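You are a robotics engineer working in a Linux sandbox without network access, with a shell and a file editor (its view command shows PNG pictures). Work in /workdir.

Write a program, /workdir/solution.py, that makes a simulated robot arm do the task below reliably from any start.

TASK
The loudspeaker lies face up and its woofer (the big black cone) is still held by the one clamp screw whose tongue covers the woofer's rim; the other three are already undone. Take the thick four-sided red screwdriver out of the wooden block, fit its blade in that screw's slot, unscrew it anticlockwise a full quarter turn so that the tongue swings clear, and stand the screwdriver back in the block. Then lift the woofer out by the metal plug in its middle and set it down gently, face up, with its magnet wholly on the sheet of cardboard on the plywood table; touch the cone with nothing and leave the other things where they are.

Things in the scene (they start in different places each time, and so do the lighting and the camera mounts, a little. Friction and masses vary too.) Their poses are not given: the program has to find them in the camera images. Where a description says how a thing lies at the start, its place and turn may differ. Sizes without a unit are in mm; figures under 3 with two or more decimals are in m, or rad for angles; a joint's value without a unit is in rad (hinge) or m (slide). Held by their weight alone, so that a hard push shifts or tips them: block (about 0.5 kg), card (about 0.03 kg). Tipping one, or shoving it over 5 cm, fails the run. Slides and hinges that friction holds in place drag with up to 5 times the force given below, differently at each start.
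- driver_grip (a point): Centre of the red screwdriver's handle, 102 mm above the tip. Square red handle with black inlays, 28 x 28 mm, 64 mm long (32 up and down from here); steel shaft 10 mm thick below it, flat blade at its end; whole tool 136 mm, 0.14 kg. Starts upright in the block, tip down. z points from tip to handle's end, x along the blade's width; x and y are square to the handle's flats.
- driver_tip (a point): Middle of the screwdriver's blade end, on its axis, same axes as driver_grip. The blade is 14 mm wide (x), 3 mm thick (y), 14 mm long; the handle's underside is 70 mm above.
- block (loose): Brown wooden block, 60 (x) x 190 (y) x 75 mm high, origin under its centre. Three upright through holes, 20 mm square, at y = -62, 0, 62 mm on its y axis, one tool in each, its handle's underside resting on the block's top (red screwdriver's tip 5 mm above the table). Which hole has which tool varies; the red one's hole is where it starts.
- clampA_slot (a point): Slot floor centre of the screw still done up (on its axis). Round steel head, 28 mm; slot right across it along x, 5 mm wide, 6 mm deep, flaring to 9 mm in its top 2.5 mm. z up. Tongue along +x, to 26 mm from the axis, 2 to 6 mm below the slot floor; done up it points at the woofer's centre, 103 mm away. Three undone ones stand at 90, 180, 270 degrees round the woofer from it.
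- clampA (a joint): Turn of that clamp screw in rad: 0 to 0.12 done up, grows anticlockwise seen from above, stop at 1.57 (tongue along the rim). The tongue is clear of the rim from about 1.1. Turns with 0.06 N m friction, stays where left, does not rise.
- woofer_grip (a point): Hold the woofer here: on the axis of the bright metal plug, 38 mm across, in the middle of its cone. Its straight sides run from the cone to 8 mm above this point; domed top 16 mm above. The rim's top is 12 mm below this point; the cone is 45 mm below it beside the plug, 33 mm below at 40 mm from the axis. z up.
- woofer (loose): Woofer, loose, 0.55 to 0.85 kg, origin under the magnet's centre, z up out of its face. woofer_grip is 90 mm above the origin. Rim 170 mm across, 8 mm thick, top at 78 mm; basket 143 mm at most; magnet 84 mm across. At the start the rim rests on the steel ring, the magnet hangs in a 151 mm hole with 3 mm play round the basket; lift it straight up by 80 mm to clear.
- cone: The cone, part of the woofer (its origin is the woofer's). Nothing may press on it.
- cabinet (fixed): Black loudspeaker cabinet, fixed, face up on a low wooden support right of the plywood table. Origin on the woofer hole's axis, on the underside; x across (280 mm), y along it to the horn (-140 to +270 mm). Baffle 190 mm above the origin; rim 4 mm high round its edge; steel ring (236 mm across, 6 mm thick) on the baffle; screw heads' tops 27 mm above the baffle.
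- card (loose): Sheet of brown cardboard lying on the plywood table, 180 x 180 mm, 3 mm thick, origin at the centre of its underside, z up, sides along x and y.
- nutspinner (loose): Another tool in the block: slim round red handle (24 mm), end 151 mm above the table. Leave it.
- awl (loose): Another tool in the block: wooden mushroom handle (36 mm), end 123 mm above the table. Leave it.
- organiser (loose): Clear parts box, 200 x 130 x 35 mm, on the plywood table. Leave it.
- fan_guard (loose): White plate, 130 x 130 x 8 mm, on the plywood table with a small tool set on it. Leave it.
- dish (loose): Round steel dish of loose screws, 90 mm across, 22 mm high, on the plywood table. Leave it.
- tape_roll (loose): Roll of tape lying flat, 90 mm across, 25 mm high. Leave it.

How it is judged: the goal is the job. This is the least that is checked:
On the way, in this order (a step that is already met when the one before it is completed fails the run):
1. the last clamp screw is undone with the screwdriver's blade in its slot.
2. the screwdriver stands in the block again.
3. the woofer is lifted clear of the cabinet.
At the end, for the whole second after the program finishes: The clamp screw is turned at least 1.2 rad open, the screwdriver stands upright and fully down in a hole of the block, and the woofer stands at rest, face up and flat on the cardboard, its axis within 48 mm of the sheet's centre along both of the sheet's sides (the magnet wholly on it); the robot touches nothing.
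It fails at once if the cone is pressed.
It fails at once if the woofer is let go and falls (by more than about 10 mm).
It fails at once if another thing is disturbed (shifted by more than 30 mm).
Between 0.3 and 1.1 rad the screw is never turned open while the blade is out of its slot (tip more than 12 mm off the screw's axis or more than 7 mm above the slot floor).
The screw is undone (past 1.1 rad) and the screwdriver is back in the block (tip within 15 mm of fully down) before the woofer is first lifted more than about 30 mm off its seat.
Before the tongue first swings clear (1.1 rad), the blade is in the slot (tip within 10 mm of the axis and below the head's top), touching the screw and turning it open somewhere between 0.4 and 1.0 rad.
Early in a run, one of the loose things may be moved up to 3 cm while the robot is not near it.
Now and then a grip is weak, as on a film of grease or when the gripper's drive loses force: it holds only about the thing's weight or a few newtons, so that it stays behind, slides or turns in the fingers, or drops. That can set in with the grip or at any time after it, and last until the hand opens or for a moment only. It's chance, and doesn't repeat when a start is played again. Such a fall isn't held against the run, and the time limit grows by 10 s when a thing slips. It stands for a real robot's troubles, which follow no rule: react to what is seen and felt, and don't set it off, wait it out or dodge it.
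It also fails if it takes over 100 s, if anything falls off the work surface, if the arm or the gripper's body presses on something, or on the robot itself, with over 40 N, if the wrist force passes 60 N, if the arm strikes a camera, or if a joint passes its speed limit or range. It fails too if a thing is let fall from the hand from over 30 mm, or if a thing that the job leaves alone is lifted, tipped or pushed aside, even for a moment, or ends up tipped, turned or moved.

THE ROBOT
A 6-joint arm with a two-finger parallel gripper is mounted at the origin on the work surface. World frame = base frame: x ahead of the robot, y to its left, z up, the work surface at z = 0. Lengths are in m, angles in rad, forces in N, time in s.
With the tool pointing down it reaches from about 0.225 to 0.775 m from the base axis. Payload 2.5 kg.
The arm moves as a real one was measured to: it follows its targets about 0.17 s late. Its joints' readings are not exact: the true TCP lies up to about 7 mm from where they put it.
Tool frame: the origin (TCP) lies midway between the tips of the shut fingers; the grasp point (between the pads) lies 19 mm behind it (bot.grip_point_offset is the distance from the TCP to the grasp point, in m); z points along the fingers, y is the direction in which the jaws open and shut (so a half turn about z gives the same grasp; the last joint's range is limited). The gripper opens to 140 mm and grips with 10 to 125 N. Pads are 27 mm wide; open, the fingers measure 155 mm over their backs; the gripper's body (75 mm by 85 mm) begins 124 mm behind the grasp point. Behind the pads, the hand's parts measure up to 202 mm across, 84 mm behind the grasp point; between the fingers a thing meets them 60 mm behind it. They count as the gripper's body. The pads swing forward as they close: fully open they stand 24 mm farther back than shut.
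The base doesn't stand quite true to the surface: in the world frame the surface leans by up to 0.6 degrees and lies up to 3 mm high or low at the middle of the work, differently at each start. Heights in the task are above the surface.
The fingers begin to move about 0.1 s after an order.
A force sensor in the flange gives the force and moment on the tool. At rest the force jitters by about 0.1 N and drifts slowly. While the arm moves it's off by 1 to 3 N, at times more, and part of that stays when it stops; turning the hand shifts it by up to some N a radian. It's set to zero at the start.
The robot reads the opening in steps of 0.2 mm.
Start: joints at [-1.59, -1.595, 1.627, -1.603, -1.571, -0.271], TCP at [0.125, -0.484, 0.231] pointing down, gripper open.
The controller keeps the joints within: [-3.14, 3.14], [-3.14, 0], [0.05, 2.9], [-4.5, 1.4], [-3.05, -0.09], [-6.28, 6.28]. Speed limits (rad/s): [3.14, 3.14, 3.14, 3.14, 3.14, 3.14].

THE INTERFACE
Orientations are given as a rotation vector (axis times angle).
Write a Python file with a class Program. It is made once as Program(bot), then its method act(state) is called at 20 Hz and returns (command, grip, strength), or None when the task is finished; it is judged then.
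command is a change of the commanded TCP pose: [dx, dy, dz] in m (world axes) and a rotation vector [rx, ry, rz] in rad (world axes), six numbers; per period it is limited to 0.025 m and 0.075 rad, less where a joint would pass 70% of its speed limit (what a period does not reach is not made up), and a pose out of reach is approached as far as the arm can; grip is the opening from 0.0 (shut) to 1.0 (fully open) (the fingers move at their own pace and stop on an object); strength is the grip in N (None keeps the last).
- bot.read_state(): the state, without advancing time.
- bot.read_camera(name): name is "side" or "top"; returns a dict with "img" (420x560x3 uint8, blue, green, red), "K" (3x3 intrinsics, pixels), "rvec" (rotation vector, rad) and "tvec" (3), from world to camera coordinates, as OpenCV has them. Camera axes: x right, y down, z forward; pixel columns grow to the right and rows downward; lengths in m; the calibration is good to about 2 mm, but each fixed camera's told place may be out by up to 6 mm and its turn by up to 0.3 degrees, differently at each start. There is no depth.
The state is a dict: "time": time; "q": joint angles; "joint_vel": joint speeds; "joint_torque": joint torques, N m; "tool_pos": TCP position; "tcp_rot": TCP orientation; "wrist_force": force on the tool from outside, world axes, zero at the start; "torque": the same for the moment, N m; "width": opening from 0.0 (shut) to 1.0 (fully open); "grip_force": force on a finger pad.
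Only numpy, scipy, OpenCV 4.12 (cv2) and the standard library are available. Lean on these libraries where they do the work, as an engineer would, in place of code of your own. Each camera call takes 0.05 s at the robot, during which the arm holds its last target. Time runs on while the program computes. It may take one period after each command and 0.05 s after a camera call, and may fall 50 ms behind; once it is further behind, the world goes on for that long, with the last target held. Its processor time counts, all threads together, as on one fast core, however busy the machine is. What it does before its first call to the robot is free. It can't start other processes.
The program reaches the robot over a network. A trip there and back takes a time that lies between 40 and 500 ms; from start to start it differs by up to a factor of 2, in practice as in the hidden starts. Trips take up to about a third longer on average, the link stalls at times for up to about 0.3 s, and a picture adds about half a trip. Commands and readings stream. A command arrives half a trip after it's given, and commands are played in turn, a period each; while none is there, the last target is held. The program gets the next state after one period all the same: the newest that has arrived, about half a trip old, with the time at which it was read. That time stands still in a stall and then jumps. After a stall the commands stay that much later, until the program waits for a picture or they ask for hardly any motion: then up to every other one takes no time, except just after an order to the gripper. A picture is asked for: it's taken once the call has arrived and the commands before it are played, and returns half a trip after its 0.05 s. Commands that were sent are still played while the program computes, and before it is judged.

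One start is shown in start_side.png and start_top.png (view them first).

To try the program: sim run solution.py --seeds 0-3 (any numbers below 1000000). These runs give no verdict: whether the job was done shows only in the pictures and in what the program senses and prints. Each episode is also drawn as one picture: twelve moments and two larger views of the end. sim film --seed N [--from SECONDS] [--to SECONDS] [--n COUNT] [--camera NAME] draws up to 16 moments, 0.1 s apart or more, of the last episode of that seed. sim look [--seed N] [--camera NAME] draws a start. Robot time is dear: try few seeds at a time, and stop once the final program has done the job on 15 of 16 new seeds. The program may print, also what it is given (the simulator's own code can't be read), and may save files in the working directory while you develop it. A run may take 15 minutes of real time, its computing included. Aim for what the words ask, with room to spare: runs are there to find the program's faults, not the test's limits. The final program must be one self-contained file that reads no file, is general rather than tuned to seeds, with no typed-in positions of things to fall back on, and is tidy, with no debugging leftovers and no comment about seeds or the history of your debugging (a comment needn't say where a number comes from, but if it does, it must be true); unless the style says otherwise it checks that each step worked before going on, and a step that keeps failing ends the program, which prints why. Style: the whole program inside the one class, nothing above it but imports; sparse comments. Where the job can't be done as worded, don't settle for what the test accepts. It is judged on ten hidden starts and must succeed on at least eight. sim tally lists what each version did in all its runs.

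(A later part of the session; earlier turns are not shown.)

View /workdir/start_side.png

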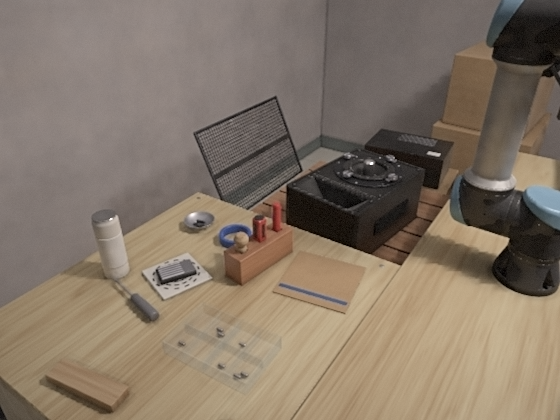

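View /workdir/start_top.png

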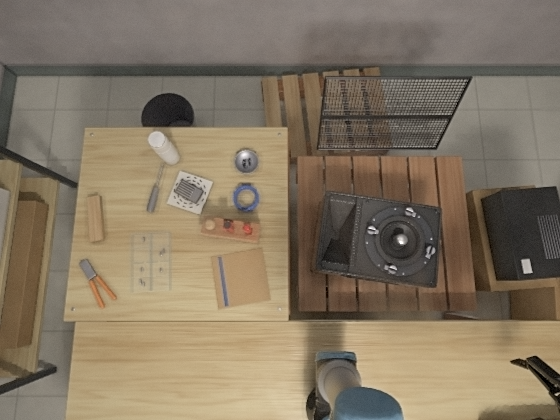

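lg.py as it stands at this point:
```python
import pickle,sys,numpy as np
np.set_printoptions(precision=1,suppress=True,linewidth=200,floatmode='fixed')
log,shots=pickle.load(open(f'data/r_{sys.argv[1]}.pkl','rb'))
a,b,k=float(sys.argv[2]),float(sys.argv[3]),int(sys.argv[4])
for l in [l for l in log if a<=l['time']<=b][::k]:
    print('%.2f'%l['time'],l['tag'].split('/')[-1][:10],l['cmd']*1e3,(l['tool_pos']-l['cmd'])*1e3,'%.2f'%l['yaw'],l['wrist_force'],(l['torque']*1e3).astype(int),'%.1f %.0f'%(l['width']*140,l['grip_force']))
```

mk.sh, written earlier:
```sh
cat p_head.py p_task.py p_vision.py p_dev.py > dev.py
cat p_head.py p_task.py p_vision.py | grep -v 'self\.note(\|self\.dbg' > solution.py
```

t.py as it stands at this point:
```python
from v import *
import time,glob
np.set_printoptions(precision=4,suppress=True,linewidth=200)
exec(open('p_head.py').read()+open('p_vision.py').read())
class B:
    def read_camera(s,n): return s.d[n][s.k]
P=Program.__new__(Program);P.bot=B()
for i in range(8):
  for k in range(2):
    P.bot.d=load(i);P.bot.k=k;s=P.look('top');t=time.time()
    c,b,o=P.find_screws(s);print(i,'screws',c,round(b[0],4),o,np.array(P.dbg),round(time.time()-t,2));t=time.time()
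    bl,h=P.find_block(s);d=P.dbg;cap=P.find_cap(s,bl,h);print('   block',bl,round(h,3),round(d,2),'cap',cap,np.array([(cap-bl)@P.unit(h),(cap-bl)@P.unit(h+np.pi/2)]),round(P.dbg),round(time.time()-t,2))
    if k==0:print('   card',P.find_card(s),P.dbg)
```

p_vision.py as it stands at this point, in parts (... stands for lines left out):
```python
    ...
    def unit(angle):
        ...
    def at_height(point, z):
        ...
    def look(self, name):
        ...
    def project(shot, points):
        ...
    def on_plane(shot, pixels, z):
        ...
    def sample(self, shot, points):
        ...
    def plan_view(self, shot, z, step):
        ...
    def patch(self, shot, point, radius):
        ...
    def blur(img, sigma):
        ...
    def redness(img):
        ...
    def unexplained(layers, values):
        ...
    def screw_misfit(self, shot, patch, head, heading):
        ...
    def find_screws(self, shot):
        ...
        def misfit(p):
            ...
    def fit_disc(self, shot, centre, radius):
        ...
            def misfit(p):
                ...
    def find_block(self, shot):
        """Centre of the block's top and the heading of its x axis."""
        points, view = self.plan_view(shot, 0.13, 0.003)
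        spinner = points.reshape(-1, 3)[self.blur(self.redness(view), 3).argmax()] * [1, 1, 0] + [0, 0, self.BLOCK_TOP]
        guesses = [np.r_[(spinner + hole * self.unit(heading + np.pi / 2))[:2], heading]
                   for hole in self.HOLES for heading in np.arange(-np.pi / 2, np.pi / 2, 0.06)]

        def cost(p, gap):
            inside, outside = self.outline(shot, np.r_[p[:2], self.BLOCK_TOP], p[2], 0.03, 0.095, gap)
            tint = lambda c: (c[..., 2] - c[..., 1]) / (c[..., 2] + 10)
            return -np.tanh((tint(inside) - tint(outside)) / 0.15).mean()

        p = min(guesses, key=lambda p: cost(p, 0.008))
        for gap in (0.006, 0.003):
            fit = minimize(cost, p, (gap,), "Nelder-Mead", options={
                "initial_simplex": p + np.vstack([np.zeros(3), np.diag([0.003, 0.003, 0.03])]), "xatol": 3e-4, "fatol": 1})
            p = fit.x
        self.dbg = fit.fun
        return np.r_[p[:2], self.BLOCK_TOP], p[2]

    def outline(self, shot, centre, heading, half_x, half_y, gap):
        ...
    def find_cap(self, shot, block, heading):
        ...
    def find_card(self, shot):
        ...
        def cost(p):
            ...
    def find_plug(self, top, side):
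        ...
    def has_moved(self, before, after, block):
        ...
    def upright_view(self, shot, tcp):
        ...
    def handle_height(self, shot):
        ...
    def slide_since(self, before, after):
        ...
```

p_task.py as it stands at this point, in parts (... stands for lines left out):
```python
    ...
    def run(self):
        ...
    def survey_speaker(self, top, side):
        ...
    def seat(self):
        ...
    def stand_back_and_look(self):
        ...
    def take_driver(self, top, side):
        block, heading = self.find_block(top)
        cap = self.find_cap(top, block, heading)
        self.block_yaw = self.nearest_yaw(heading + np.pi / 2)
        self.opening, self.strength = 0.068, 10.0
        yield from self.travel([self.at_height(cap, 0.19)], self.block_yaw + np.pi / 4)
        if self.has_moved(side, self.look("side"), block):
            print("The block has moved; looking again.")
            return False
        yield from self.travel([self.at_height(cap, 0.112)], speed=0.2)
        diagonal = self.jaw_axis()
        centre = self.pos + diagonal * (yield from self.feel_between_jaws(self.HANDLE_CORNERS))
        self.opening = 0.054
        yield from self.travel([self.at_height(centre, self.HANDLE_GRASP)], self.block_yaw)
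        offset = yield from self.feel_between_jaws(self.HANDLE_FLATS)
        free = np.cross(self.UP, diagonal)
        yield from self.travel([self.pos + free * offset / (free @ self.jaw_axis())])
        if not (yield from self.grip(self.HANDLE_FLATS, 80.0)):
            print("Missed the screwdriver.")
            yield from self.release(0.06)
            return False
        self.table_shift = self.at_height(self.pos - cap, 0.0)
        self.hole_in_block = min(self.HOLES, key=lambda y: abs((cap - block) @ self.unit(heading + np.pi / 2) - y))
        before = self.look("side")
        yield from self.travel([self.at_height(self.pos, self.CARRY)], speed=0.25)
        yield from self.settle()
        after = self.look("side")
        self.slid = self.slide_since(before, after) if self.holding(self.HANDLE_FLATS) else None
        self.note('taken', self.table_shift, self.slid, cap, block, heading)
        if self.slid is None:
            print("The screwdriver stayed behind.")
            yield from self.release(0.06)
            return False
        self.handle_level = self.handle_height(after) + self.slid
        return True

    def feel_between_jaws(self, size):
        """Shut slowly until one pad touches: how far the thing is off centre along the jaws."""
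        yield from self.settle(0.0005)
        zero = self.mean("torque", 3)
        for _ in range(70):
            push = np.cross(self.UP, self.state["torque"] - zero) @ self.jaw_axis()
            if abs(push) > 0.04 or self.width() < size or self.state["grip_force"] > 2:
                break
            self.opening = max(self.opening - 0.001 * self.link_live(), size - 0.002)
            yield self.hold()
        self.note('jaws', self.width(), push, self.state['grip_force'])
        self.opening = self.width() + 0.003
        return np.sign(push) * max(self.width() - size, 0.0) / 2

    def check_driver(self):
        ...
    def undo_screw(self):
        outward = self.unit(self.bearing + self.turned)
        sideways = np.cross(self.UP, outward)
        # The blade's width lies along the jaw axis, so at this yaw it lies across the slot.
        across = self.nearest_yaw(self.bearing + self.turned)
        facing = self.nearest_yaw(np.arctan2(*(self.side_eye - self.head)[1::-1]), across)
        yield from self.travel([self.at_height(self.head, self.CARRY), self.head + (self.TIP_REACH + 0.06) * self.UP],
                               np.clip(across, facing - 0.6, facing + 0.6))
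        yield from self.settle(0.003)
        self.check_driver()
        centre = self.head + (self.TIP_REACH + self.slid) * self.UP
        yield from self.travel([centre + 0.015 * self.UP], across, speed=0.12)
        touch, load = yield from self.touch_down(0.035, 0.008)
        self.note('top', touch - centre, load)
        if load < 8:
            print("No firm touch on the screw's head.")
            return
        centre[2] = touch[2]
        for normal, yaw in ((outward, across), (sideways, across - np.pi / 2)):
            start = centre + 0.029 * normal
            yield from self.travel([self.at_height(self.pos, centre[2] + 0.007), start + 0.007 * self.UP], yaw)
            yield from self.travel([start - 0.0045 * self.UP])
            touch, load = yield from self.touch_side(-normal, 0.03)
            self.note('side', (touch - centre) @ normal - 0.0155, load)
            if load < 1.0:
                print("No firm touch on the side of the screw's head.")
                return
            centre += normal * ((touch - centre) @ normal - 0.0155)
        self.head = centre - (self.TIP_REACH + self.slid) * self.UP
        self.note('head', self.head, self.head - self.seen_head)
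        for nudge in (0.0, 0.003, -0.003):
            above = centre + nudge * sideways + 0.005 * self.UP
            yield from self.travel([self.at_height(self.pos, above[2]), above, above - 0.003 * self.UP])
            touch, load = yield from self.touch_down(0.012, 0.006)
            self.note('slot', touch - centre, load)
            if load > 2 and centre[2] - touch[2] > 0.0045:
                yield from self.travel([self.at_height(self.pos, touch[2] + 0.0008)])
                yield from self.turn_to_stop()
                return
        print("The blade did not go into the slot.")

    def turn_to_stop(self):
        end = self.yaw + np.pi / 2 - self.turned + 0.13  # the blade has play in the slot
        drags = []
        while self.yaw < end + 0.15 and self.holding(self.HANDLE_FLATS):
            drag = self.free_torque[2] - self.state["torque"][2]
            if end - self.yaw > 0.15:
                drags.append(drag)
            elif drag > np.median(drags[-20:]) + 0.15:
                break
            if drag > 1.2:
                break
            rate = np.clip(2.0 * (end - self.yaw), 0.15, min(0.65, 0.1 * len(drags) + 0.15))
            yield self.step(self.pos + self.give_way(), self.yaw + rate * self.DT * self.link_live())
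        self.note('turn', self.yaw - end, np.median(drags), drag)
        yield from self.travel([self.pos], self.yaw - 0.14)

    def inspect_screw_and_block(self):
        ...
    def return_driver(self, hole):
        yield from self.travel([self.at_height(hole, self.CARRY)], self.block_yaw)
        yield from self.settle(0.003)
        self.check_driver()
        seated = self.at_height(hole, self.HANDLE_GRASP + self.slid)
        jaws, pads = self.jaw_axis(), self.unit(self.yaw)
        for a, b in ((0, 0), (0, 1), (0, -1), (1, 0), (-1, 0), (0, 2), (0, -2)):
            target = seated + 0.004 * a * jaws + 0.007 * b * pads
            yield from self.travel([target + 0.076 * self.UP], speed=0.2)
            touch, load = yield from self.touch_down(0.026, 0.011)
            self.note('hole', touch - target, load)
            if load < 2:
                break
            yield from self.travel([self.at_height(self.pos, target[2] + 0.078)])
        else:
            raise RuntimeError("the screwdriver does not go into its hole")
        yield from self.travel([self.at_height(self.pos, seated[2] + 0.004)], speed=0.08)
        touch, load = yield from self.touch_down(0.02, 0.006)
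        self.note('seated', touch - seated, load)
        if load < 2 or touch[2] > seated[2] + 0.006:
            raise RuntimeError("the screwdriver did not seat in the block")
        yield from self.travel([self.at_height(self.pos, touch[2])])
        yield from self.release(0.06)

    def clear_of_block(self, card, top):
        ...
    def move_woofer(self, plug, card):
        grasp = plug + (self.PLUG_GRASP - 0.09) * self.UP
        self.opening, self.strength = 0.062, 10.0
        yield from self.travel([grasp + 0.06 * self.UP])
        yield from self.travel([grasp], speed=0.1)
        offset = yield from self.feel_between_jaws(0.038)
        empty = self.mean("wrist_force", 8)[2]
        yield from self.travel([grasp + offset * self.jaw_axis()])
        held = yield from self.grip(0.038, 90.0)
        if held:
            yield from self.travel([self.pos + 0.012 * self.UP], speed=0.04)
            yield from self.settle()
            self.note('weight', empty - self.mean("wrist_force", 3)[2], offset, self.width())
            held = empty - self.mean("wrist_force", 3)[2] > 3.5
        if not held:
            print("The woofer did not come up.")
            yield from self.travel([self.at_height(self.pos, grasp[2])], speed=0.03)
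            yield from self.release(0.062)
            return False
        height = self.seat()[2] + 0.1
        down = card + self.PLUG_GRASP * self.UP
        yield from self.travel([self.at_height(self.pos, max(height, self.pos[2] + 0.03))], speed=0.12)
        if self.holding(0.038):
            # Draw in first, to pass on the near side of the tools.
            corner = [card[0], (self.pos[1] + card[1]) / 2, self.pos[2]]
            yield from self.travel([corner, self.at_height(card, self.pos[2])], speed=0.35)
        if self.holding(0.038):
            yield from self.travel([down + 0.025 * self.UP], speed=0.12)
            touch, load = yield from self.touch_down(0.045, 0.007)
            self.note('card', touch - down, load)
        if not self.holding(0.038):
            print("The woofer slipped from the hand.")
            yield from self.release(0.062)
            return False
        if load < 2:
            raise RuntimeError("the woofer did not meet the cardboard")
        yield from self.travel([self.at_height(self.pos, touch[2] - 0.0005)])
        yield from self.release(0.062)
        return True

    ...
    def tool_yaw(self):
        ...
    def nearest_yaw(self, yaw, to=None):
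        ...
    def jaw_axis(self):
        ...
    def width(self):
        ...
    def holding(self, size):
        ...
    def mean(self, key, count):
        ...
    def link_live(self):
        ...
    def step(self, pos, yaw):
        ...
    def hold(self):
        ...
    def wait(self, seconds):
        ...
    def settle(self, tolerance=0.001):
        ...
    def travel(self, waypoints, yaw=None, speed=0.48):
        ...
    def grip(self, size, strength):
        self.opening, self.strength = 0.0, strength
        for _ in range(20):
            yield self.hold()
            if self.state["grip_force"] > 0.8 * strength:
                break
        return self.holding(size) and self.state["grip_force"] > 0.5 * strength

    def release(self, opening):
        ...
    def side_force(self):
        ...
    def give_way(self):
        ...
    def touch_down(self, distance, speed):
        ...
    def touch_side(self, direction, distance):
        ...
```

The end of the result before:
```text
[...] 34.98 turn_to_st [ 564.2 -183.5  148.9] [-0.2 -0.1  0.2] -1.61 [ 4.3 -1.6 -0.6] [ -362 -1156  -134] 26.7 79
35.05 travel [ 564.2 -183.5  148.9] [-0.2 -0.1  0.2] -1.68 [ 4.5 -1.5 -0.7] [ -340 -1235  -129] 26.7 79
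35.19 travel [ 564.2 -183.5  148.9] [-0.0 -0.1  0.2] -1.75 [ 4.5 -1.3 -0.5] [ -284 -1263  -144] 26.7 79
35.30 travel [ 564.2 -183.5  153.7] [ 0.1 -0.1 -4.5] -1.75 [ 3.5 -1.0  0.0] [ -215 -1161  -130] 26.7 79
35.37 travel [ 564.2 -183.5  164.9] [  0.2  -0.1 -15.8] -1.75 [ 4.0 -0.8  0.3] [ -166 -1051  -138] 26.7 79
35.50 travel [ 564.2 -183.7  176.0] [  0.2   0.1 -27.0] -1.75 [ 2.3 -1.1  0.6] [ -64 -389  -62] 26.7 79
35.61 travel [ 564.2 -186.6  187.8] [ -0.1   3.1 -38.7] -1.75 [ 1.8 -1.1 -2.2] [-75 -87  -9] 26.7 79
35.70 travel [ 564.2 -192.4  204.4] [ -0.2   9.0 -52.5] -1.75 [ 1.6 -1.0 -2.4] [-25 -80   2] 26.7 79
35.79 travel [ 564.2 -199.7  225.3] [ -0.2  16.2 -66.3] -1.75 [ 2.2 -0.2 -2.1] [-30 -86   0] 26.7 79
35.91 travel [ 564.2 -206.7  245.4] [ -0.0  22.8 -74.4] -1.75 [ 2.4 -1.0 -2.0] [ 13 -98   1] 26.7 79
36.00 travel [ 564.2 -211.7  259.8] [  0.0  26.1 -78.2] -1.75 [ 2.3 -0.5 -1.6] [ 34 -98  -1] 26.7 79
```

```bash
cd /workdir; cat > ed.py <<'E'
def rep(f,*pairs):
    s=open(f).read()
    for a,b in zip(pairs[::2],pairs[1::2]):
        assert s.count(a)==1,(s.count(a),a)
        s=s.replace(a,b)
    open(f,'w').write(s)
E
python3 - <<'E'
from ed import rep
rep('p_head.py','0.037','0.0394')
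rep('p_vision.py','''        spinner = points.reshape(-1, 3)[self.blur(self.redness(view), 3).argmax()] * [1, 1, 0] + [0, 0, self.BLOCK_TOP]
''','''        red = self.blur(self.redness(view), 3) * (points[..., 1] > self.seat()[1] + 0.25)
        spinner = points.reshape(-1, 3)[red.argmax()]
''')
rep('p_task.py','''        centre = self.pos + diagonal * (yield from self.feel_between_jaws(self.HANDLE_CORNERS))
''','''        found, left = yield from self.feel_between_jaws(self.HANDLE_CORNERS)
        centre, nudged = self.pos + left * diagonal, (left - found) * diagonal
''','''        offset = yield from self.feel_between_jaws(self.HANDLE_FLATS)
        free = np.cross(self.UP, diagonal)
        yield from self.travel([self.pos + free * offset / (free @ self.jaw_axis())])
''','''        found, _ = yield from self.feel_between_jaws(self.HANDLE_FLATS)
        jaws, free = self.jaw_axis(), np.cross(self.UP, diagonal)
        centre = self.pos + free * found / (free @ jaws)
        self.table_shift = self.at_height(centre - nudged - cap, 0.0)
        yield from self.travel([centre - (nudged @ jaws) * jaws])
''','''        self.table_shift = self.at_height(self.pos - cap, 0.0)
''','',
'0.068, 10.0','0.065, 10.0',
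'how far the thing is off centre along the jaws."""','''how far off centre the thing was, and is after that nudge."""''',
'abs(push) > 0.04','abs(push) > 0.03',
'self.opening - 0.001 *','self.opening - 0.0008 *',
'''        self.opening = self.width() + 0.003
        return np.sign(push) * max(self.width() - size, 0.0) / 2
''','''        gaps = np.maximum(np.array([self.width(), self.opening]) - size, 0.0)
        self.opening = self.width() + 0.002
        return np.sign(push) * gaps / 2
''',
'''        offset = yield from self.feel_between_jaws(0.038)''','''        offset, _ = yield from self.feel_between_jaws(0.038)''',
'''        self.opening, self.strength = 0.0, strength
''','''        yield from self.settle(0.003)
        self.opening, self.strength = 0.0, strength
''',
'''        outward = self.unit(self.bearing + self.turned)
''','''        self.head = self.seen_head + self.table_shift
        outward = self.unit(self.bearing + self.turned)
''',
'self.turned + 0.13','self.turned + 0.17','self.yaw < end + 0.15','self.yaw < end + 0.35','4e-5','3e-5',
'''touch[2] + 0.0008)])
''','''touch[2] + 0.0008)])
                yield from self.wait(0.15)
''')
E
sh mk.sh; sim run dev.py --seeds 0-3
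```

```text
seed 0: ran (70.88 s, 0.07 s of it while the program computed)
  peaks (forces smoothed over 0.04 s; joint_speed as a share of its limit): {'wrist_N': 46.88, 'joint_speed': 0.43}
  printed:
    3.5 moved 0.9966 (16, 16)
    6.7 jaws 0.0443 -0.1303 0.184
    9.5 jaws 0.0349 -0.1138 0.1967
    12.3 taken [-0.005   0.0022  0.    ] -0.001 [0.6177 0.2212 0.141 ] [0.6166 0.2196 0.075 ] -0.0858
    12.3 red -0.03 0.043 74
    14.8 red -0.031 0.039 71
    14.8 slid 0.0015
    18.6 top [ 0.0006 -0.0003  0.0003] 27.6543
    22.8 side -0.0037 3.0444
    29.1 side -0.0068 9.3061
    29.1 head [ 0.563  -0.1776  0.066 ] [ 0.0007 -0.003   0.0003]
    32.3 slot [ 0.0004 -0.0002 -0.0057] 26.4589
    37.4 turn 0.2006 0.1467 0.3274
    38.5 inspect 1.56 [0.6164 0.2236 0.075 ] [0.6195 0.2199 0.075 ]
    40.8 red -0.031 0.036 68
    40.8 slid 0.003
    44.8 hole [-0.0001 -0.      0.0535] 0.1627
    47.3 seated [0.0005 0.     0.0007] 20.8318
    54.9 jaws 0.0383 -1.1439 1.5314
    56.6 weight 9.3704 -0.0002 0.034
    65.6 card [-0.0002 -0.0003  0.0019] 48.9581
    Done.
    log 40228
seed 1: ran (74.17 s, 0.08 s of it while the program computed)
  peaks (forces smoothed over 0.04 s; joint_speed as a share of its limit): {'wrist_N': 28.69, 'joint_speed': 0.62}
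  printed:
    3.8 moved 0.9872 (16, 16)
    7.2 jaws 0.0428 -0.0807 0.1118
    9.8 jaws 0.0383 0.0389 0.0528
    12.8 taken [ 0.0038 -0.0064  0.    ] -0.002 [0.6381 0.3207 0.141 ] [0.6344 0.3197 0.075 ] -0.0208
    12.8 red -0.027 0.04 68
    15.8 red -0.025 0.044 70
    15.8 slid -0.005
    18.3 top [ 0.0004 -0.0002  0.0114] 21.1964
    21.5 side 0.0036 6.0081
    26.8 side -0.0024 7.2165
    26.8 head [ 0.6188 -0.245   0.0715] [ 0.0065 -0.0098  0.0114]
    29.7 slot [ 0.0003 -0.0002 -0.0056] 16.7218
    35.1 turn 0.271 0.1137 0.2781
    36.2 inspect 1.59 [0.6327 0.3218 0.075 ] [0.6345 0.3199 0.075 ]
    39.2 red -0.027 0.041 69
    39.2 slid -0.0025
    42.0 hole [0.0003 0.0001 0.0712] 18.6431
    44.0 hole [0.0003 0.0002 0.0708] 23.284
    45.9 hole [0.0003 0.0002 0.0711] 20.1877
    49.3 hole [-0.0001 -0.      0.0537] 0.4267
    51.5 seated [0.0044 0.0001 0.0024] 16.2931
    59.0 jaws 0.0397 0.2901 0.4302
    60.9 weight 8.8596 0.0008 0.0337
    69.1 card [-0.0001 -0.0003  0.0051] 32.3011
    Done.
    log 39486
seed 2: ran (68.84 s)
  peaks (forces smoothed over 0.04 s; joint_speed as a share of its limit): {'wrist_N': 20.1, 'joint_speed': 0.44}
  printed:
    3.2 moved 0.9923 (16, 16)
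    6.4 jaws 0.0404 -0.1676 0.2295
    9.1 jaws 0.0361 -0.141 0.2216
    11.7 taken [-0.0045  0.0035  0.    ] -0.001 [0.5822 0.1967 0.141 ] [0.5795 0.261  0.075 ] 0.0444
    11.7 red -0.023 0.045 60
    14.7 red -0.027 0.04 68
    14.7 slid 0.006
    19.5 top [ 0.0003 -0.0003 -0.0059] 16.1134
    23.1 side -0.0004 5.1611
    26.9 side 0.0074 3.5326
    26.9 head [ 0.4134 -0.2922  0.0566] [-0.0024 -0.0036 -0.0059]
    29.7 slot [ 0.0003 -0.0004 -0.006 ] 19.4584
    35.5 turn 0.2802 0.2581 0.4193
    36.6 inspect 1.59 [0.5823 0.1996 0.075 ] [0.5825 0.1986 0.075 ]
    39.1 red -0.023 0.046 68
    39.1 slid 0.002
    42.9 hole [-0.0001 -0.      0.0527] 0.6455
    45.6 seated [ 0.0004  0.0001 -0.0018] 16.7112
    52.4 jaws 0.0416 -0.4011 0.676
    53.8 weight 8.3164 -0.0018 0.0345
    63.8 card [-0.0001 -0.0002 -0.0056] 26.6997
    Done.
    log 39380
seed 3: ran (65.38 s, 0.06 s of it while the program computed)
  peaks (forces smoothed over 0.04 s; joint_speed as a share of its limit): {'wrist_N': 27.15, 'joint_speed': 0.45}
  printed:
    3.6 moved 0.9952 (16, 16)
    5.8 jaws 0.0563 0.0386 0.0417
    8.8 jaws 0.0325 -0.089 0.1528
    11.1 taken [0.0025 0.0087 0.    ] -0.001 [0.6163 0.341  0.141 ] [0.6253 0.2807 0.075 ] 0.1451
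    11.1 red -0.021 0.045 63
    14.4 red -0.016 0.056 72
    14.4 slid -0.0105
    17.8 top [ 0.0005 -0.0005  0.0044] 22.1737
    20.4 side 0.0077 5.1197
    24.7 side 0.0036 6.2288
    24.7 head [ 0.4539 -0.367   0.0724] [0.0023 0.0002 0.0044]
    27.4 slot [ 0.0002 -0.0002 -0.0056] 14.3158
    32.9 turn 0.2867 0.3046 0.4688
    34.0 inspect 1.59 [0.6194 0.3434 0.075 ] [0.6153 0.3419 0.075 ]
    37.1 red -0.021 0.047 62
    37.1 slid -0.0005
    40.9 hole [-0.0001 -0.      0.0532] 0.3776
    43.3 seated [0.0002 0.0001 0.0007] 12.2338
    50.8 jaws 0.0381 0.5545 0.8065
    52.1 weight 7.2108 0.0001 0.033
    60.3 card [-0.0001 -0.0002  0.0069] 32.3496
    Done.
    log 39667
seed 0 drawn, picture: /workdir/pics/film_16_0.png
seed 1 drawn, picture: /workdir/pics/film_16_1.png
seed 2 drawn, picture: /workdir/pics/film_16_2.png
seed 3 drawn, picture: /workdir/pics/film_16_3.png
4 run
```

View /workdir/pics/film_16_1.png

```bash
cd /workdir; cat > ph.py <<'E'
import pickle,sys,numpy as np,itertools
np.set_printoptions(precision=1,suppress=True,linewidth=200,floatmode='fixed')
for nm in sys.argv[2:]:
  log,shots=pickle.load(open(f'data/r_{nm}.pkl','rb'));print(nm)
  for tag,g in itertools.groupby(log,lambda l:'/'.join(l['tag'].split('/')[:2])):
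    g=list(g);F=np.array([l['wrist_force'] for l in g]);T=np.array([l['torque'] for l in g])
    if sys.argv[1] in tag: print('  %.1f-%.1f'%(g[0]['time'],g[-1]['time']),tag,'Fz %.1f..%.1f'%(F[:,2].min(),F[:,2].max()),'side %.1f'%(np.hypot(T[:,0],T[:,1]).max()/.35),'d',(g[-1]['cmd']-g[0]['cmd'])*1e3)
E
python3 ph.py '' 40228; python3 ph.py turn_ 39486 39380 39667; python3 lg.py 40228 64.6 66.6 1;  python3 lg.py 40228 54.8 59 3; python3 lg.py 39486 9.4 10.4 1; python3 lg.py 39667 5.3 6.2 1
```

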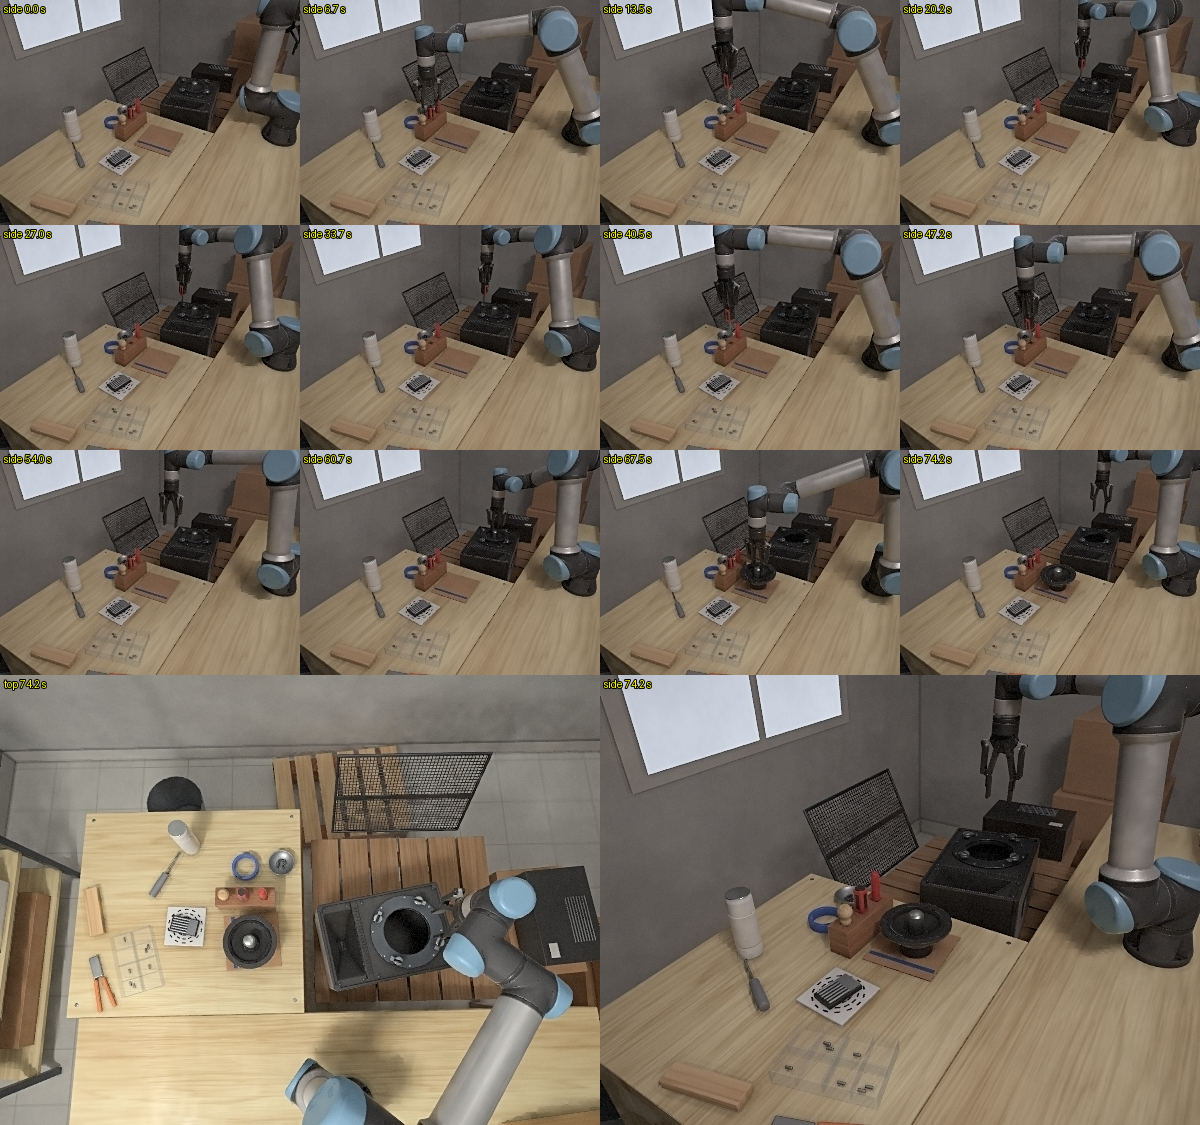

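```text
40228
  0.0-4.5 take_driver/travel Fz -1.4..1.1 side 0.8 d [ 492.7  704.9 -119.2]
  4.6-6.6 take_driver/feel_between_jaws Fz -0.9..0.5 side 0.2 d [0.0 0.0 0.0]
  6.7-7.5 take_driver/travel Fz -0.1..0.9 side 0.8 d [  0.0   0.0 -16.9]
  7.6-9.4 take_driver/feel_between_jaws Fz -0.7..0.5 side 0.3 d [0.0 0.0 0.0]
  9.5-9.7 take_driver/travel Fz 0.2..0.5 side 0.2 d [-4.1  3.3  0.0]
  9.7-10.4 take_driver/grip Fz -0.2..0.8 side 0.4 d [0.0 0.0 0.0]
  10.4-11.8 take_driver/travel Fz -3.4..6.9 side 3.2 d [  0.0   0.0 169.1]
  11.9-12.3 take_driver/settle Fz -1.6..-0.7 side 0.3 d [0.0 0.0 0.0]
  12.3-14.3 undo_screw/travel Fz -2.4..0.0 side 0.9 d [ -55.3 -396.2  -49.4]
  14.4-14.7 undo_screw/settle Fz -2.5..0.1 side 0.6 d [0.0 0.0 0.0]
  14.8-15.7 undo_screw/travel Fz -1.7..-0.1 side 0.4 d [  0.0   0.0 -42.8]
  15.7-18.6 undo_screw/touch_down Fz -2.2..23.0 side 6.1 d [  0.0   0.0 -16.4]
  18.6-19.4 undo_screw/travel Fz -2.1..26.2 side 6.6 d [ 6.8 28.2 -3.7]
  19.4-22.7 undo_screw/touch_side Fz -1.9..-0.6 side 3.0 d [ -3.6 -14.7   0.0]
  22.8-24.8 undo_screw/travel Fz -2.3..-0.5 side 3.5 d [-32.2 -10.2  -0.1]
  24.8-29.0 undo_screw/touch_side Fz -2.0..0.8 side 8.7 d [17.8 -4.3  0.0]
  29.1-29.6 undo_screw/travel Fz -2.3..0.7 side 9.2 d [17.0 -4.2  5.6]
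  29.6-32.3 undo_screw/touch_down Fz -2.1..22.6 side 6.7 d [ 0.0  0.0 -9.3]
  32.3-32.4 undo_screw/travel Fz 23.6..24.8 side 7.4 d [0.0 0.0 1.8]
  32.5-32.5 undo_screw/wait Fz 21.7..22.2 side 7.0 d [0.0 0.0 0.0]
  32.6-37.5 undo_screw/turn_to_stop Fz -2.5..21.4 side 6.6 d [-0.8  0.9  0.0]
  37.6-38.5 inspect_screw_and_block/travel Fz -5.0..-1.1 side 1.2 d [  0.0 -30.0 111.2]
  38.5-40.3 return_driver/travel Fz -2.2..-0.5 side 0.7 d [ 49.2 431.1   0.0]
  40.4-40.7 return_driver/settle Fz -1.8..-0.9 side 0.8 d [0.0 0.0 0.0]
  40.8-41.8 return_driver/travel Fz -1.7..0.1 side 0.4 d [  0.0   0.0 -90.0]
  41.9-44.8 return_driver/touch_down Fz -2.4..-0.9 side 0.5 d [  0.0   0.0 -26.4]
  44.8-45.7 return_driver/travel Fz -1.9..-0.9 side 0.8 d [  0.0   0.0 -45.3]
  45.7-47.3 return_driver/touch_down Fz -1.6..17.5 side 5.0 d [ 0.0  0.0 -4.8]
  47.3-47.4 return_driver/travel Fz 17.5..19.5 side 5.5 d [0.0 0.0 1.1]
  47.5-47.9 return_driver/release Fz -0.3..17.4 side 4.8 d [0.0 0.0 0.0]
  47.9-50.1 stand_back_and_look/travel Fz -2.0..1.1 side 0.5 d [ -81.5 -540.9   99.8]
  50.1-52.5 move_woofer/travel Fz -1.4..1.2 side 0.3 d [   0.0   39.5 -155.8]
  52.6-54.8 move_woofer/feel_between_jaws Fz -0.6..0.9 side 0.2 d [0.0 0.0 0.0]
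  54.9-54.9 move_woofer/travel Fz 2.6..3.5 side 3.1 d [-0.1  0.0  0.0]
  54.9-55.3 move_woofer/grip Fz -0.2..20.9 side 6.4 d [0.0 0.0 0.0]
  55.4-55.8 move_woofer/travel Fz -8.0..5.9 side 2.1 d [ 0.0  0.0 11.7]
  55.8-56.5 move_woofer/settle Fz -8.6..-7.8 side 0.3 d [0.0 0.0 0.0]
  56.6-61.2 move_woofer/travel Fz -9.1..-7.0 side 1.3 d [-125.1  534.4   40.7]
  61.2-65.5 move_woofer/touch_down Fz -8.7..36.9 side 19.7 d [  0.0   0.0 -24.5]
  65.6-65.6 move_woofer/travel Fz 40.4..40.4 side 21.3 d [0.0 0.0 0.6]
  65.8-66.2 move_woofer/release Fz 0.1..34.4 side 17.1 d [0.0 0.0 0.0]
  66.2-68.6 stand_back_and_look/travel Fz -2.3..1.2 side 0.5 d [ 125.3 -574.4  126.2]
  68.7-68.7  Fz -0.2..-0.2 side 0.4 d [0.0 0.0 0.0]
39486
  30.0-35.3 undo_screw/turn_to_stop Fz -2.8..14.4 side 3.7 d [ 0.1 -1.3  0.0]
  36.2-38.5 return_driver/travel Fz -3.1..-0.3 side 1.2 d [ 17.7 590.7   0.0]
  38.6-38.9 return_driver/settle Fz -1.9..-0.5 side 0.6 d [0.0 0.0 0.0]
  39.2-40.4 return_driver/travel Fz -1.4..0.3 side 0.1 d [  0.0   0.0 -95.6]
  40.5-41.9 return_driver/touch_down Fz -2.3..14.6 side 4.4 d [ 0.0  0.0 -6.6]
  42.0-42.5 return_driver/travel Fz -1.6..17.6 side 5.3 d [-0.1 -7.0  5.8]
  42.5-43.9 return_driver/touch_down Fz -1.6..20.2 side 6.1 d [ 0.0  0.0 -7.1]
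  44.0-44.5 return_driver/travel Fz -1.7..21.9 side 6.8 d [ 0.3 14.0  6.3]
  44.5-45.9 return_driver/touch_down Fz -1.7..17.0 side 5.1 d [ 0.0  0.0 -6.6]
  45.9-46.4 return_driver/travel Fz -1.9..18.9 side 5.6 d [ 3.9 -7.1  5.8]
  46.4-49.2 return_driver/touch_down Fz -1.8..-0.5 side 0.3 d [  0.0   0.0 -26.4]
  49.3-50.1 return_driver/travel Fz -1.5..-0.3 side 0.1 d [  0.0   0.0 -45.3]
  50.1-51.4 return_driver/touch_down Fz -1.5..11.8 side 3.2 d [ 0.0  0.0 -3.0]
  51.5-51.6 return_driver/travel Fz 14.4..15.6 side 4.3 d [0.0 0.0 1.1]
  51.6-52.0 return_driver/release Fz 0.3..14.2 side 3.7 d [0.0 0.0 0.0]
39380
  30.0-35.7 undo_screw/turn_to_stop Fz -1.7..6.9 side 2.7 d [-1.2  1.6  0.0]
  36.6-38.6 return_driver/travel Fz -3.2..-0.3 side 1.7 d [165.2 522.7   0.0]
  38.7-39.1 return_driver/settle Fz -2.3..-1.1 side 0.7 d [0.0 0.0 0.0]
  39.1-40.1 return_driver/travel Fz -1.8..0.1 side 0.3 d [  0.0   0.0 -91.0]
  40.1-42.8 return_driver/touch_down Fz -2.5..-0.6 side 0.2 d [  0.0   0.0 -26.4]
  42.9-43.7 return_driver/travel Fz -1.6..-0.6 side 0.2 d [  0.0   0.0 -45.3]
  43.8-45.5 return_driver/touch_down Fz -1.7..15.1 side 4.1 d [ 0.0  0.0 -6.9]
  45.6-45.7 return_driver/travel Fz 13.1..13.4 side 3.5 d [0.0 0.0 0.8]
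  45.8-46.1 return_driver/release Fz 0.1..12.6 side 3.2 d [0.0 0.0 0.0]
39667
  27.6-33.1 undo_screw/turn_to_stop Fz -1.9..8.0 side 2.3 d [-1.1 -0.3  0.0]
  34.0-36.8 return_driver/travel Fz -3.0..-0.1 side 0.5 d [168.9 748.6   0.0]
  36.8-37.0 return_driver/settle Fz -1.9..-1.1 side 0.5 d [0.0 0.0 0.0]
  37.1-38.1 return_driver/travel Fz -2.0..0.0 side 0.3 d [  0.0   0.0 -93.5]
  38.2-40.9 return_driver/touch_down Fz -2.5..-0.9 side 0.2 d [  0.0   0.0 -26.4]
  40.9-41.8 return_driver/travel Fz -1.9..-0.8 side 0.2 d [  0.0   0.0 -45.3]
  41.8-43.2 return_driver/touch_down Fz -2.0..10.4 side 3.0 d [ 0.0  0.0 -4.2]
  43.3-43.3 return_driver/travel Fz 9.0..9.6 side 2.7 d [0.0 0.0 0.7]
  43.4-43.8 return_driver/release Fz -0.4..8.6 side 2.4 d [0.0 0.0 0.0]
64.65 touch_down [404.6 259.3  75.0] [-0.6 -0.2  2.5] -1.57 [ 1.3 -0.2 -7.7] [  21 -121    7] 34.0 89
64.70 touch_down [404.6 259.3  74.6] [-0.5 -0.2  2.5] -1.57 [ 1.6 -0.4 -7.9] [  26 -124    0] 34.0 89
64.75 touch_down [404.6 259.3  74.3] [-0.6 -0.2  2.5] -1.57 [ 1.4 -0.0 -7.8] [  26 -129    5] 34.0 89
64.79 touch_down [404.6 259.3  73.9] [-0.6 -0.2  2.6] -1.57 [ 1.5 -0.4 -7.6] [  36 -119    1] 34.0 89
64.84 touch_down [404.6 259.3  73.6] [-0.5 -0.2  2.6] -1.57 [ 1.3 -0.1 -8.0] [  23 -125    2] 34.0 89
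64.91 touch_down [404.6 259.3  73.2] [-0.6 -0.2  2.5] -1.57 [ 1.5 -0.2 -8.5] [  32 -111   -9] 34.0 89
64.96 touch_down [404.6 259.3  72.9] [-0.6 -0.2  2.5] -1.57 [ 1.3 -0.4 -7.7] [  34 -122    8] 34.0 89
65.01 touch_down [404.6 259.3  72.5] [-0.6 -0.2  2.5] -1.57 [ 1.1 -0.4 -8.1] [  21 -122   -4] 34.0 89
65.06 touch_down [404.6 259.3  72.2] [-0.6 -0.2  2.5] -1.57 [ 1.2 -0.2 -8.3] [  19 -115    0] 34.0 89
65.10 touch_down [404.6 259.3  71.8] [-0.6 -0.2  2.5] -1.57 [ 1.3 -0.2 -8.3] [  28 -117    7] 34.0 89
65.15 touch_down [404.6 259.3  71.5] [-0.6 -0.2  2.5] -1.57 [ 1.4 -0.4 -8.0] [  21 -123   -5] 34.0 89
65.17 touch_down [404.6 259.3  71.1] [-0.6 -0.2  2.7] -1.57 [ 1.5 -0.4 -7.8] [  32 -119    1] 34.0 89
65.22 touch_down [404.6 259.3  70.8] [-0.6 -0.2  2.7] -1.57 [ 0.9 -0.5 -6.9] [-79 -35   2] 34.0 89
65.29 touch_down [404.6 259.3  71.5] [-0.5 -0.3  1.8] -1.57 [-3.5 -3.7  4.9] [-934 1670   73] 34.0 90
65.35 wait [404.6 259.3  71.5] [-0.4 -0.3  1.7] -1.57 [-7.0 -5.4 12.9] [-1474  2836    87] 34.0 91
65.39 wait [404.6 259.3  71.5] [-0.4 -0.3  1.6] -1.57 [-6.7 -5.2 13.9] [-1397  2636    87] 34.0 91
65.44 wait [404.6 259.3  71.5] [-0.3 -0.3  1.5] -1.57 [-10.8  -7.4  22.9] [-2059  4173   127] 34.0 92
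65.48 wait [404.6 259.3  71.5] [-0.2 -0.3  1.5] -1.57 [-13.1  -8.9  28.7] [-2400  5040   133] 34.2 92
65.54 wait [404.6 259.3  71.5] [-0.2 -0.3  1.4] -1.57 [-16.4 -10.2  36.9] [-2904  6260   155] 34.2 93
65.57 travel [404.6 259.3  71.7] [-0.2 -0.3  1.1] -1.57 [-18.2 -10.9  40.4] [-3120  6784   149] 34.2 93
65.57 travel [404.6 259.3  72.1] [-0.2 -0.3  0.7] -1.57 [-18.2 -10.9  40.4] [-3120  6784   149] 34.2 93
65.57 travel [404.6 259.3  72.4] [-0.2 -0.3  0.5] -1.57 [-18.2 -10.9  40.4] [-3120  6784   149] 34.2 93
65.75 release [404.6 259.3  72.4] [ 0.1 -0.2  0.5] -1.57 [-14.2  -9.2  34.4] [-2538  5438   145] 34.2 93
65.80 release [404.6 259.3  72.4] [ 0.1 -0.2  0.5] -1.57 [-14.2  -9.2  34.3] [-2510  5376   139] 34.2 93
65.85 release [404.6 259.3  72.4] [ 0.1 -0.2  0.5] -1.57 [-14.2  -8.9  33.9] [-2506  5346   144] 34.2 93
65.90 release [404.6 259.3  72.4] [ 0.1 -0.2  0.5] -1.57 [-14.1  -9.2  33.9] [-2502  5324   131] 34.2 93
65.95 release [404.6 259.3  72.4] [ 0.1 -0.2  0.5] -1.57 [-14.1  -9.3  33.6] [-2475  5280   138] 34.2 93
65.97 release [404.6 259.3  72.4] [ 0.1 -0.2  0.5] -1.57 [-13.7  -9.0  32.7] [-2429  5173   135] 34.2 93
66.03 release [404.6 259.3  72.4] [ 0.1 -0.2  0.5] -1.57 [-12.2  -8.2  29.1] [-2220  4684   128] 34.2 93
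66.09 release [404.6 259.3  72.4] [-0.0 -0.2  0.6] -1.57 [-9.7 -7.1 23.4] [-1865  3866   124] 34.2 92
66.15 release [404.6 259.3  72.4] [-0.0 -0.2  0.6] -1.57 [-2.5 -0.9  4.7] [ -94 1305   65] 35.2 61
66.19 release [404.6 259.3  72.4] [-0.0 -0.0  0.2] -1.57 [ 1.6 -0.2  0.1] [ 34 -62   6] 44.1 0
66.24 travel [404.6 259.3  73.8] [ 0.0  0.0 -1.4] -1.57 [ 1.2 -0.3  0.4] [  7 -87   3] 56.4 0
66.29 travel [404.6 259.3  78.2] [ 0.0  0.0 -5.9] -1.57 [ 1.3 -0.4  0.3] [ 16 -85   8] 61.7 0
66.34 travel [404.6 259.3  85.4] [  0.0  -0.0 -13.0] -1.57 [ 1.3 -0.3  0.3] [ 17 -73  -3] 62.1 0
66.37 travel [404.6 259.3  94.8] [  0.0  -0.0 -22.5] -1.57 [ 1.4 -0.2 -0.1] [ 14 -86   4] 62.1 0
66.42 travel [404.6 259.3 106.3] [ -0.0   0.0 -33.9] -1.57 [ 1.4 -0.4  0.3] [ 13 -77   0] 62.1 0
66.49 travel [404.6 259.3 119.1] [ -0.0   0.0 -46.7] -1.57 [ 1.4 -0.4  0.3] [ 18 -72   2] 62.1 0
66.53 travel [404.6 259.3 132.7] [ -0.0   0.0 -60.3] -1.57 [ 1.5 -0.6  0.1] [ 20 -74   2] 62.1 0
54.85 travel [ 529.7 -275.1   43.0] [-0.1 -0.0 -0.0] -1.57 [-2.5 -0.0  3.5] [ 155 1070   22] 38.3 2
55.00 grip [ 529.7 -275.1   43.0] [ 0.0 -0.1  0.1] -1.57 [-1.4  0.4  3.2] [128 730  44] 37.1 10
55.16 grip [ 529.7 -275.1   43.0] [ 0.0 -0.1  0.2] -1.57 [-1.5  0.1  2.9] [121 705  25] 37.1 10
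55.31 grip [ 529.7 -275.1   43.0] [ 0.0 -0.0  0.0] -1.57 [-7.7  2.2 20.9] [ 833 2085   91] 36.6 20
55.45 travel [ 529.7 -275.1   45.5] [ 0.2 -0.2 -2.0] -1.57 [-0.2  0.3  5.9] [176 163  39] 34.2 89
55.61 travel [ 529.7 -275.1   50.8] [ 0.2 -0.2 -7.4] -1.57 [-0.0  0.6  5.4] [168 154  32] 34.2 89
55.75 travel [ 529.7 -275.1   54.7] [  0.1  -0.1 -11.1] -1.57 [ 2.2 -0.8 -3.5] [-245 -681  -12] 34.0 88
55.89 settle [ 529.7 -275.1   55.0] [-0.5  0.5 -9.6] -1.57 [ 1.4  0.2 -8.5] [-23 -81   9] 34.0 89
56.04 settle [ 529.7 -275.1   55.0] [-0.5  0.4 -4.9] -1.57 [ 1.7 -0.4 -8.1] [-39 -87   2] 34.0 89
56.17 settle [ 529.7 -275.1   55.0] [-0.4  0.4 -1.9] -1.57 [ 1.3 -0.5 -8.1] [-36 -84   0] 34.0 89
56.36 settle [ 529.7 -275.1   55.0] [-0.4  0.4 -0.9] -1.57 [ 1.5 -0.3 -8.5] [-53 -95  -8] 34.0 89
56.49 settle [ 529.7 -275.1   55.0] [-0.5  0.4 -0.8] -1.57 [ 1.5 -0.5 -8.6] [-36 -90  -3] 34.0 89
56.65 travel [ 529.7 -275.1   56.3] [-0.5  0.4 -2.1] -1.57 [ 1.2 -0.1 -8.5] [-42 -93   0] 34.0 89
56.77 travel [ 529.7 -275.1   62.9] [-0.5  0.4 -8.6] -1.57 [ 1.4 -0.6 -8.5] [-32 -95   0] 34.0 89
56.95 travel [ 529.7 -275.1   74.4] [ -0.5   0.4 -20.0] -1.57 [ 1.2 -0.3 -8.7] [-26 -79  -6] 34.0 89
57.09 travel [ 529.7 -275.1   89.6] [ -0.5   0.5 -32.5] -1.57 [ 0.8 -0.2 -8.8] [-43 -91   0] 34.0 89
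57.24 travel [ 529.7 -275.1  107.0] [ -0.5   0.4 -42.3] -1.57 [ 1.0 -0.3 -9.0] [-34 -79   4] 34.0 89
57.39 travel [ 529.7 -275.1  124.7] [ -0.5   0.4 -47.9] -1.57 [ 1.0 -0.6 -8.8] [-39 -86   8] 34.0 89
57.56 travel [ 529.7 -275.1  140.8] [ -0.4   0.3 -46.7] -1.57 [ 1.2 -0.4 -8.2] [-40 -91   3] 34.0 89
57.69 travel [ 529.7 -275.1  153.8] [ -0.3   0.3 -44.3] -1.57 [ 0.6 -0.5 -8.4] [ -41 -102   10] 34.0 89
57.86 travel [ 529.7 -275.1  162.1] [ -0.3   0.2 -33.6] -1.57 [ 1.4 -0.7 -7.9] [-44 -93 -11] 34.0 89
57.99 travel [ 529.7 -275.1  165.0] [ -0.3   0.2 -22.9] -1.57 [ 1.4  0.0 -7.8] [-13 -95   8] 34.0 89
58.12 travel [ 525.9 -267.0  165.0] [  3.5  -7.9 -12.6] -1.57 [ 1.3 -0.1 -7.8] [ -37 -101   -7] 34.0 89
58.31 travel [ 515.0 -243.7  165.0] [ 14.4 -31.2  -3.2] -1.57 [ 1.2 -0.2 -7.8] [-39 -86  -1] 34.0 89
58.45 travel [ 498.2 -208.0  165.0] [ 30.4 -65.3  -1.3] -1.57 [ 1.8 -1.4 -8.0] [-303 -222    1] 34.0 89
58.59 travel [ 477.8 -164.3  165.0] [ 45.9 -98.7  -1.0] -1.57 [ 1.5 -2.2 -7.8] [-372 -243   -2] 34.0 89
58.73 travel [ 456.0 -117.7  165.0] [  58.1 -124.4   -0.7] -1.57 [ 1.3 -1.6 -8.1] [-312 -222    6] 34.0 89
58.88 travel [435.5 -74.1 165.0] [  61.5 -131.0   -0.4] -1.57 [ 2.7 -1.9 -8.4] [-223 -181   -4] 34.0 89
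9.43 feel_betwe [638.1 320.7  95.0] [-0.0  0.0  0.0] -1.59 [-0.7 -0.2  0.3] [ 2 -4 -4] 44.6 0
9.47 feel_betwe [638.1 320.7  95.0] [-0.0  0.0 -0.0] -1.59 [-0.9 -0.4  0.6] [ 14 -20 -13] 44.1 0
9.53 feel_betwe [638.1 320.7  95.0] [ 0.0 -0.0  0.0] -1.59 [-1.1 -0.5  0.3] [ 18 -22 -21] 43.3 0
9.58 feel_betwe [638.1 320.7  95.0] [-0.0  0.0 -0.0] -1.59 [-1.2 -0.4  0.2] [ 25 -24 -15] 42.2 0
9.63 feel_betwe [638.1 320.7  95.0] [-0.0  0.0  0.0] -1.59 [-0.6 -0.1  0.0] [ 20 -27 -15] 41.4 0
9.68 feel_betwe [638.1 320.7  95.0] [-0.0  0.0 -0.0] -1.59 [-1.1 -0.2  0.2] [ 13 -18  -9] 40.7 0
9.72 feel_betwe [638.1 320.7  95.0] [0.0 0.0 0.0] -1.59 [-0.7 -0.5  0.3] [ 27 -24  -1] 40.0 0
9.78 feel_betwe [638.1 320.7  95.0] [ 0.0 -0.0  0.0] -1.59 [-0.7 -0.3  0.1] [ 17 -17 -14] 39.0 0
9.83 travel [638.5 320.2  95.0] [-0.3  0.5  0.0] -1.59 [-0.6 -0.3  0.6] [ 14 -63 -16] 38.3 0
9.88 travel [639.4 318.9  95.0] [-1.3  1.8  0.0] -1.59 [0.1 0.3 1.0] [ 149 -304  -12] 37.6 0
9.93 travel [640.6 317.3  95.0] [-2.4  3.4  0.1] -1.59 [0.1 0.2 1.0] [ 165 -346   -6] 36.9 0
9.96 travel [641.6 316.0  95.0] [-3.4  4.7  0.1] -1.59 [-0.8 -0.3  0.9] [  64 -151  -14] 36.4 0
10.00 travel [642.0 315.5  95.0] [-3.8  5.3  0.1] -1.59 [-0.4 -0.1  0.7] [  88 -199  -14] 35.7 0
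10.03 settle [642.0 315.5  95.0] [-3.8  5.3  0.1] -1.59 [-1.0 -0.5  0.5] [ -1 -25 -22] 35.1 0
10.10 settle [642.0 315.5  95.0] [-3.8  5.2  0.1] -1.59 [-0.5 -0.1  0.6] [  38 -230    0] 34.0 0
10.15 settle [642.0 315.5  95.0] [-3.7  5.2  0.1] -1.59 [-0.1 -0.1  1.0] [  65 -259   -9] 33.3 0
10.22 settle [642.0 315.5  95.0] [-3.5  4.8  0.1] -1.59 [-0.7 -0.2 -0.0] [56  4 -1] 39.8 0
10.24 settle [642.0 315.5  95.0] [-3.3  4.5  0.0] -1.59 [-1.0 -0.1  0.5] [ 56  14 -10] 40.2 0
10.29 settle [642.0 315.5  95.0] [-2.6  3.6  0.0] -1.59 [-0.4 -0.4  0.2] [ 40 -10  -4] 40.4 0
10.34 settle [642.0 315.5  95.0] [-1.8  2.5  0.0] -1.59 [-0.5 -0.4  0.1] [ 17 -32  -2] 40.4 0
10.39 grip [642.0 315.5  95.0] [-1.1  1.5 -0.0] -1.59 [-0.8 -0.4 -0.0] [ -8 -52  -6] 40.4 0
5.34 feel_betwe [616.3 341.0 112.0] [-0.0 -0.0 -0.0] -0.64 [-1.0  0.3 -0.4] [ 24 -16  -4] 63.4 0
5.39 feel_betwe [616.3 341.0 112.0] [-0.0  0.0  0.0] -0.64 [-1.0  0.2 -0.3] [ 26 -20  -6] 62.6 0
5.43 feel_betwe [616.3 341.0 112.0] [-0.0 -0.0  0.0] -0.64 [-0.8  0.2 -0.2] [ 26 -19  -5] 61.9 0
5.47 feel_betwe [616.3 341.0 112.0] [-0.0  0.0 -0.0] -0.64 [-1.0  0.1 -0.7] [ 33 -18  -2] 61.2 0
5.53 feel_betwe [616.3 341.0 112.0] [-0.0  0.0  0.0] -0.64 [-0.6  0.5 -0.2] [33 -7 -5] 60.4 0
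5.59 feel_betwe [616.3 341.0 112.0] [-0.0  0.0  0.0] -0.64 [-0.8  0.2 -0.2] [ 24 -20   4] 59.5 0
5.63 feel_betwe [616.3 341.0 112.0] [-0.0  0.0  0.0] -0.64 [-0.6 -0.0 -0.2] [ 27 -18  -4] 58.7 0
5.67 feel_betwe [616.3 341.0 112.0] [-0.0  0.0  0.0] -0.64 [-0.3 -0.1 -0.2] [ 36 -19   1] 58.0 0
5.72 feel_betwe [616.3 341.0 112.0] [-0.0 -0.0  0.0] -0.64 [-0.4 -0.4 -0.0] [ 34 -17   8] 57.1 0
5.78 travel [616.3 341.0 111.9] [-0.0 -0.0  0.1] -0.65 [-0.5  0.2 -0.2] [ 62 -32  -1] 56.3 0
5.84 travel [616.4 341.2 111.5] [-0.1 -0.1  0.5] -0.66 [-0.5  0.2 -0.0] [120 -86 -18] 55.4 0
5.88 travel [616.5 341.4 110.9] [-0.2 -0.3  1.2] -0.69 [-0.5  0.8 -0.1] [ 86 -50  -6] 54.7 0
5.94 travel [616.7 341.6 110.0] [-0.4 -0.5  2.1] -0.73 [-0.4  0.6 -0.3] [113 -92  -3] 53.9 0
5.97 travel [617.0 341.9 109.0] [-0.6 -0.9  3.1] -0.78 [-0.0  1.2  0.4] [ 192 -168   -8] 53.4 0
6.01 travel [617.2 342.3 107.8] [-0.9 -1.2  4.3] -0.84 [-0.3  1.2  0.3] [ 306 -205   -2] 52.7 0
6.06 travel [617.5 342.7 106.4] [-1.2 -1.6  5.6] -0.90 [-1.0  0.0  0.2] [ 2 -7  2] 53.0 0
6.14 travel [617.8 343.1 105.0] [-1.5 -2.0  6.7] -0.96 [-0.7 -0.0 -0.2] [ 35 -15   7] 54.0 0
6.18 travel [618.2 343.6 103.5] [-1.8 -2.4  7.9] -1.03 [-0.4 -0.1  0.2] [ 33 -16   7] 54.0 0
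```

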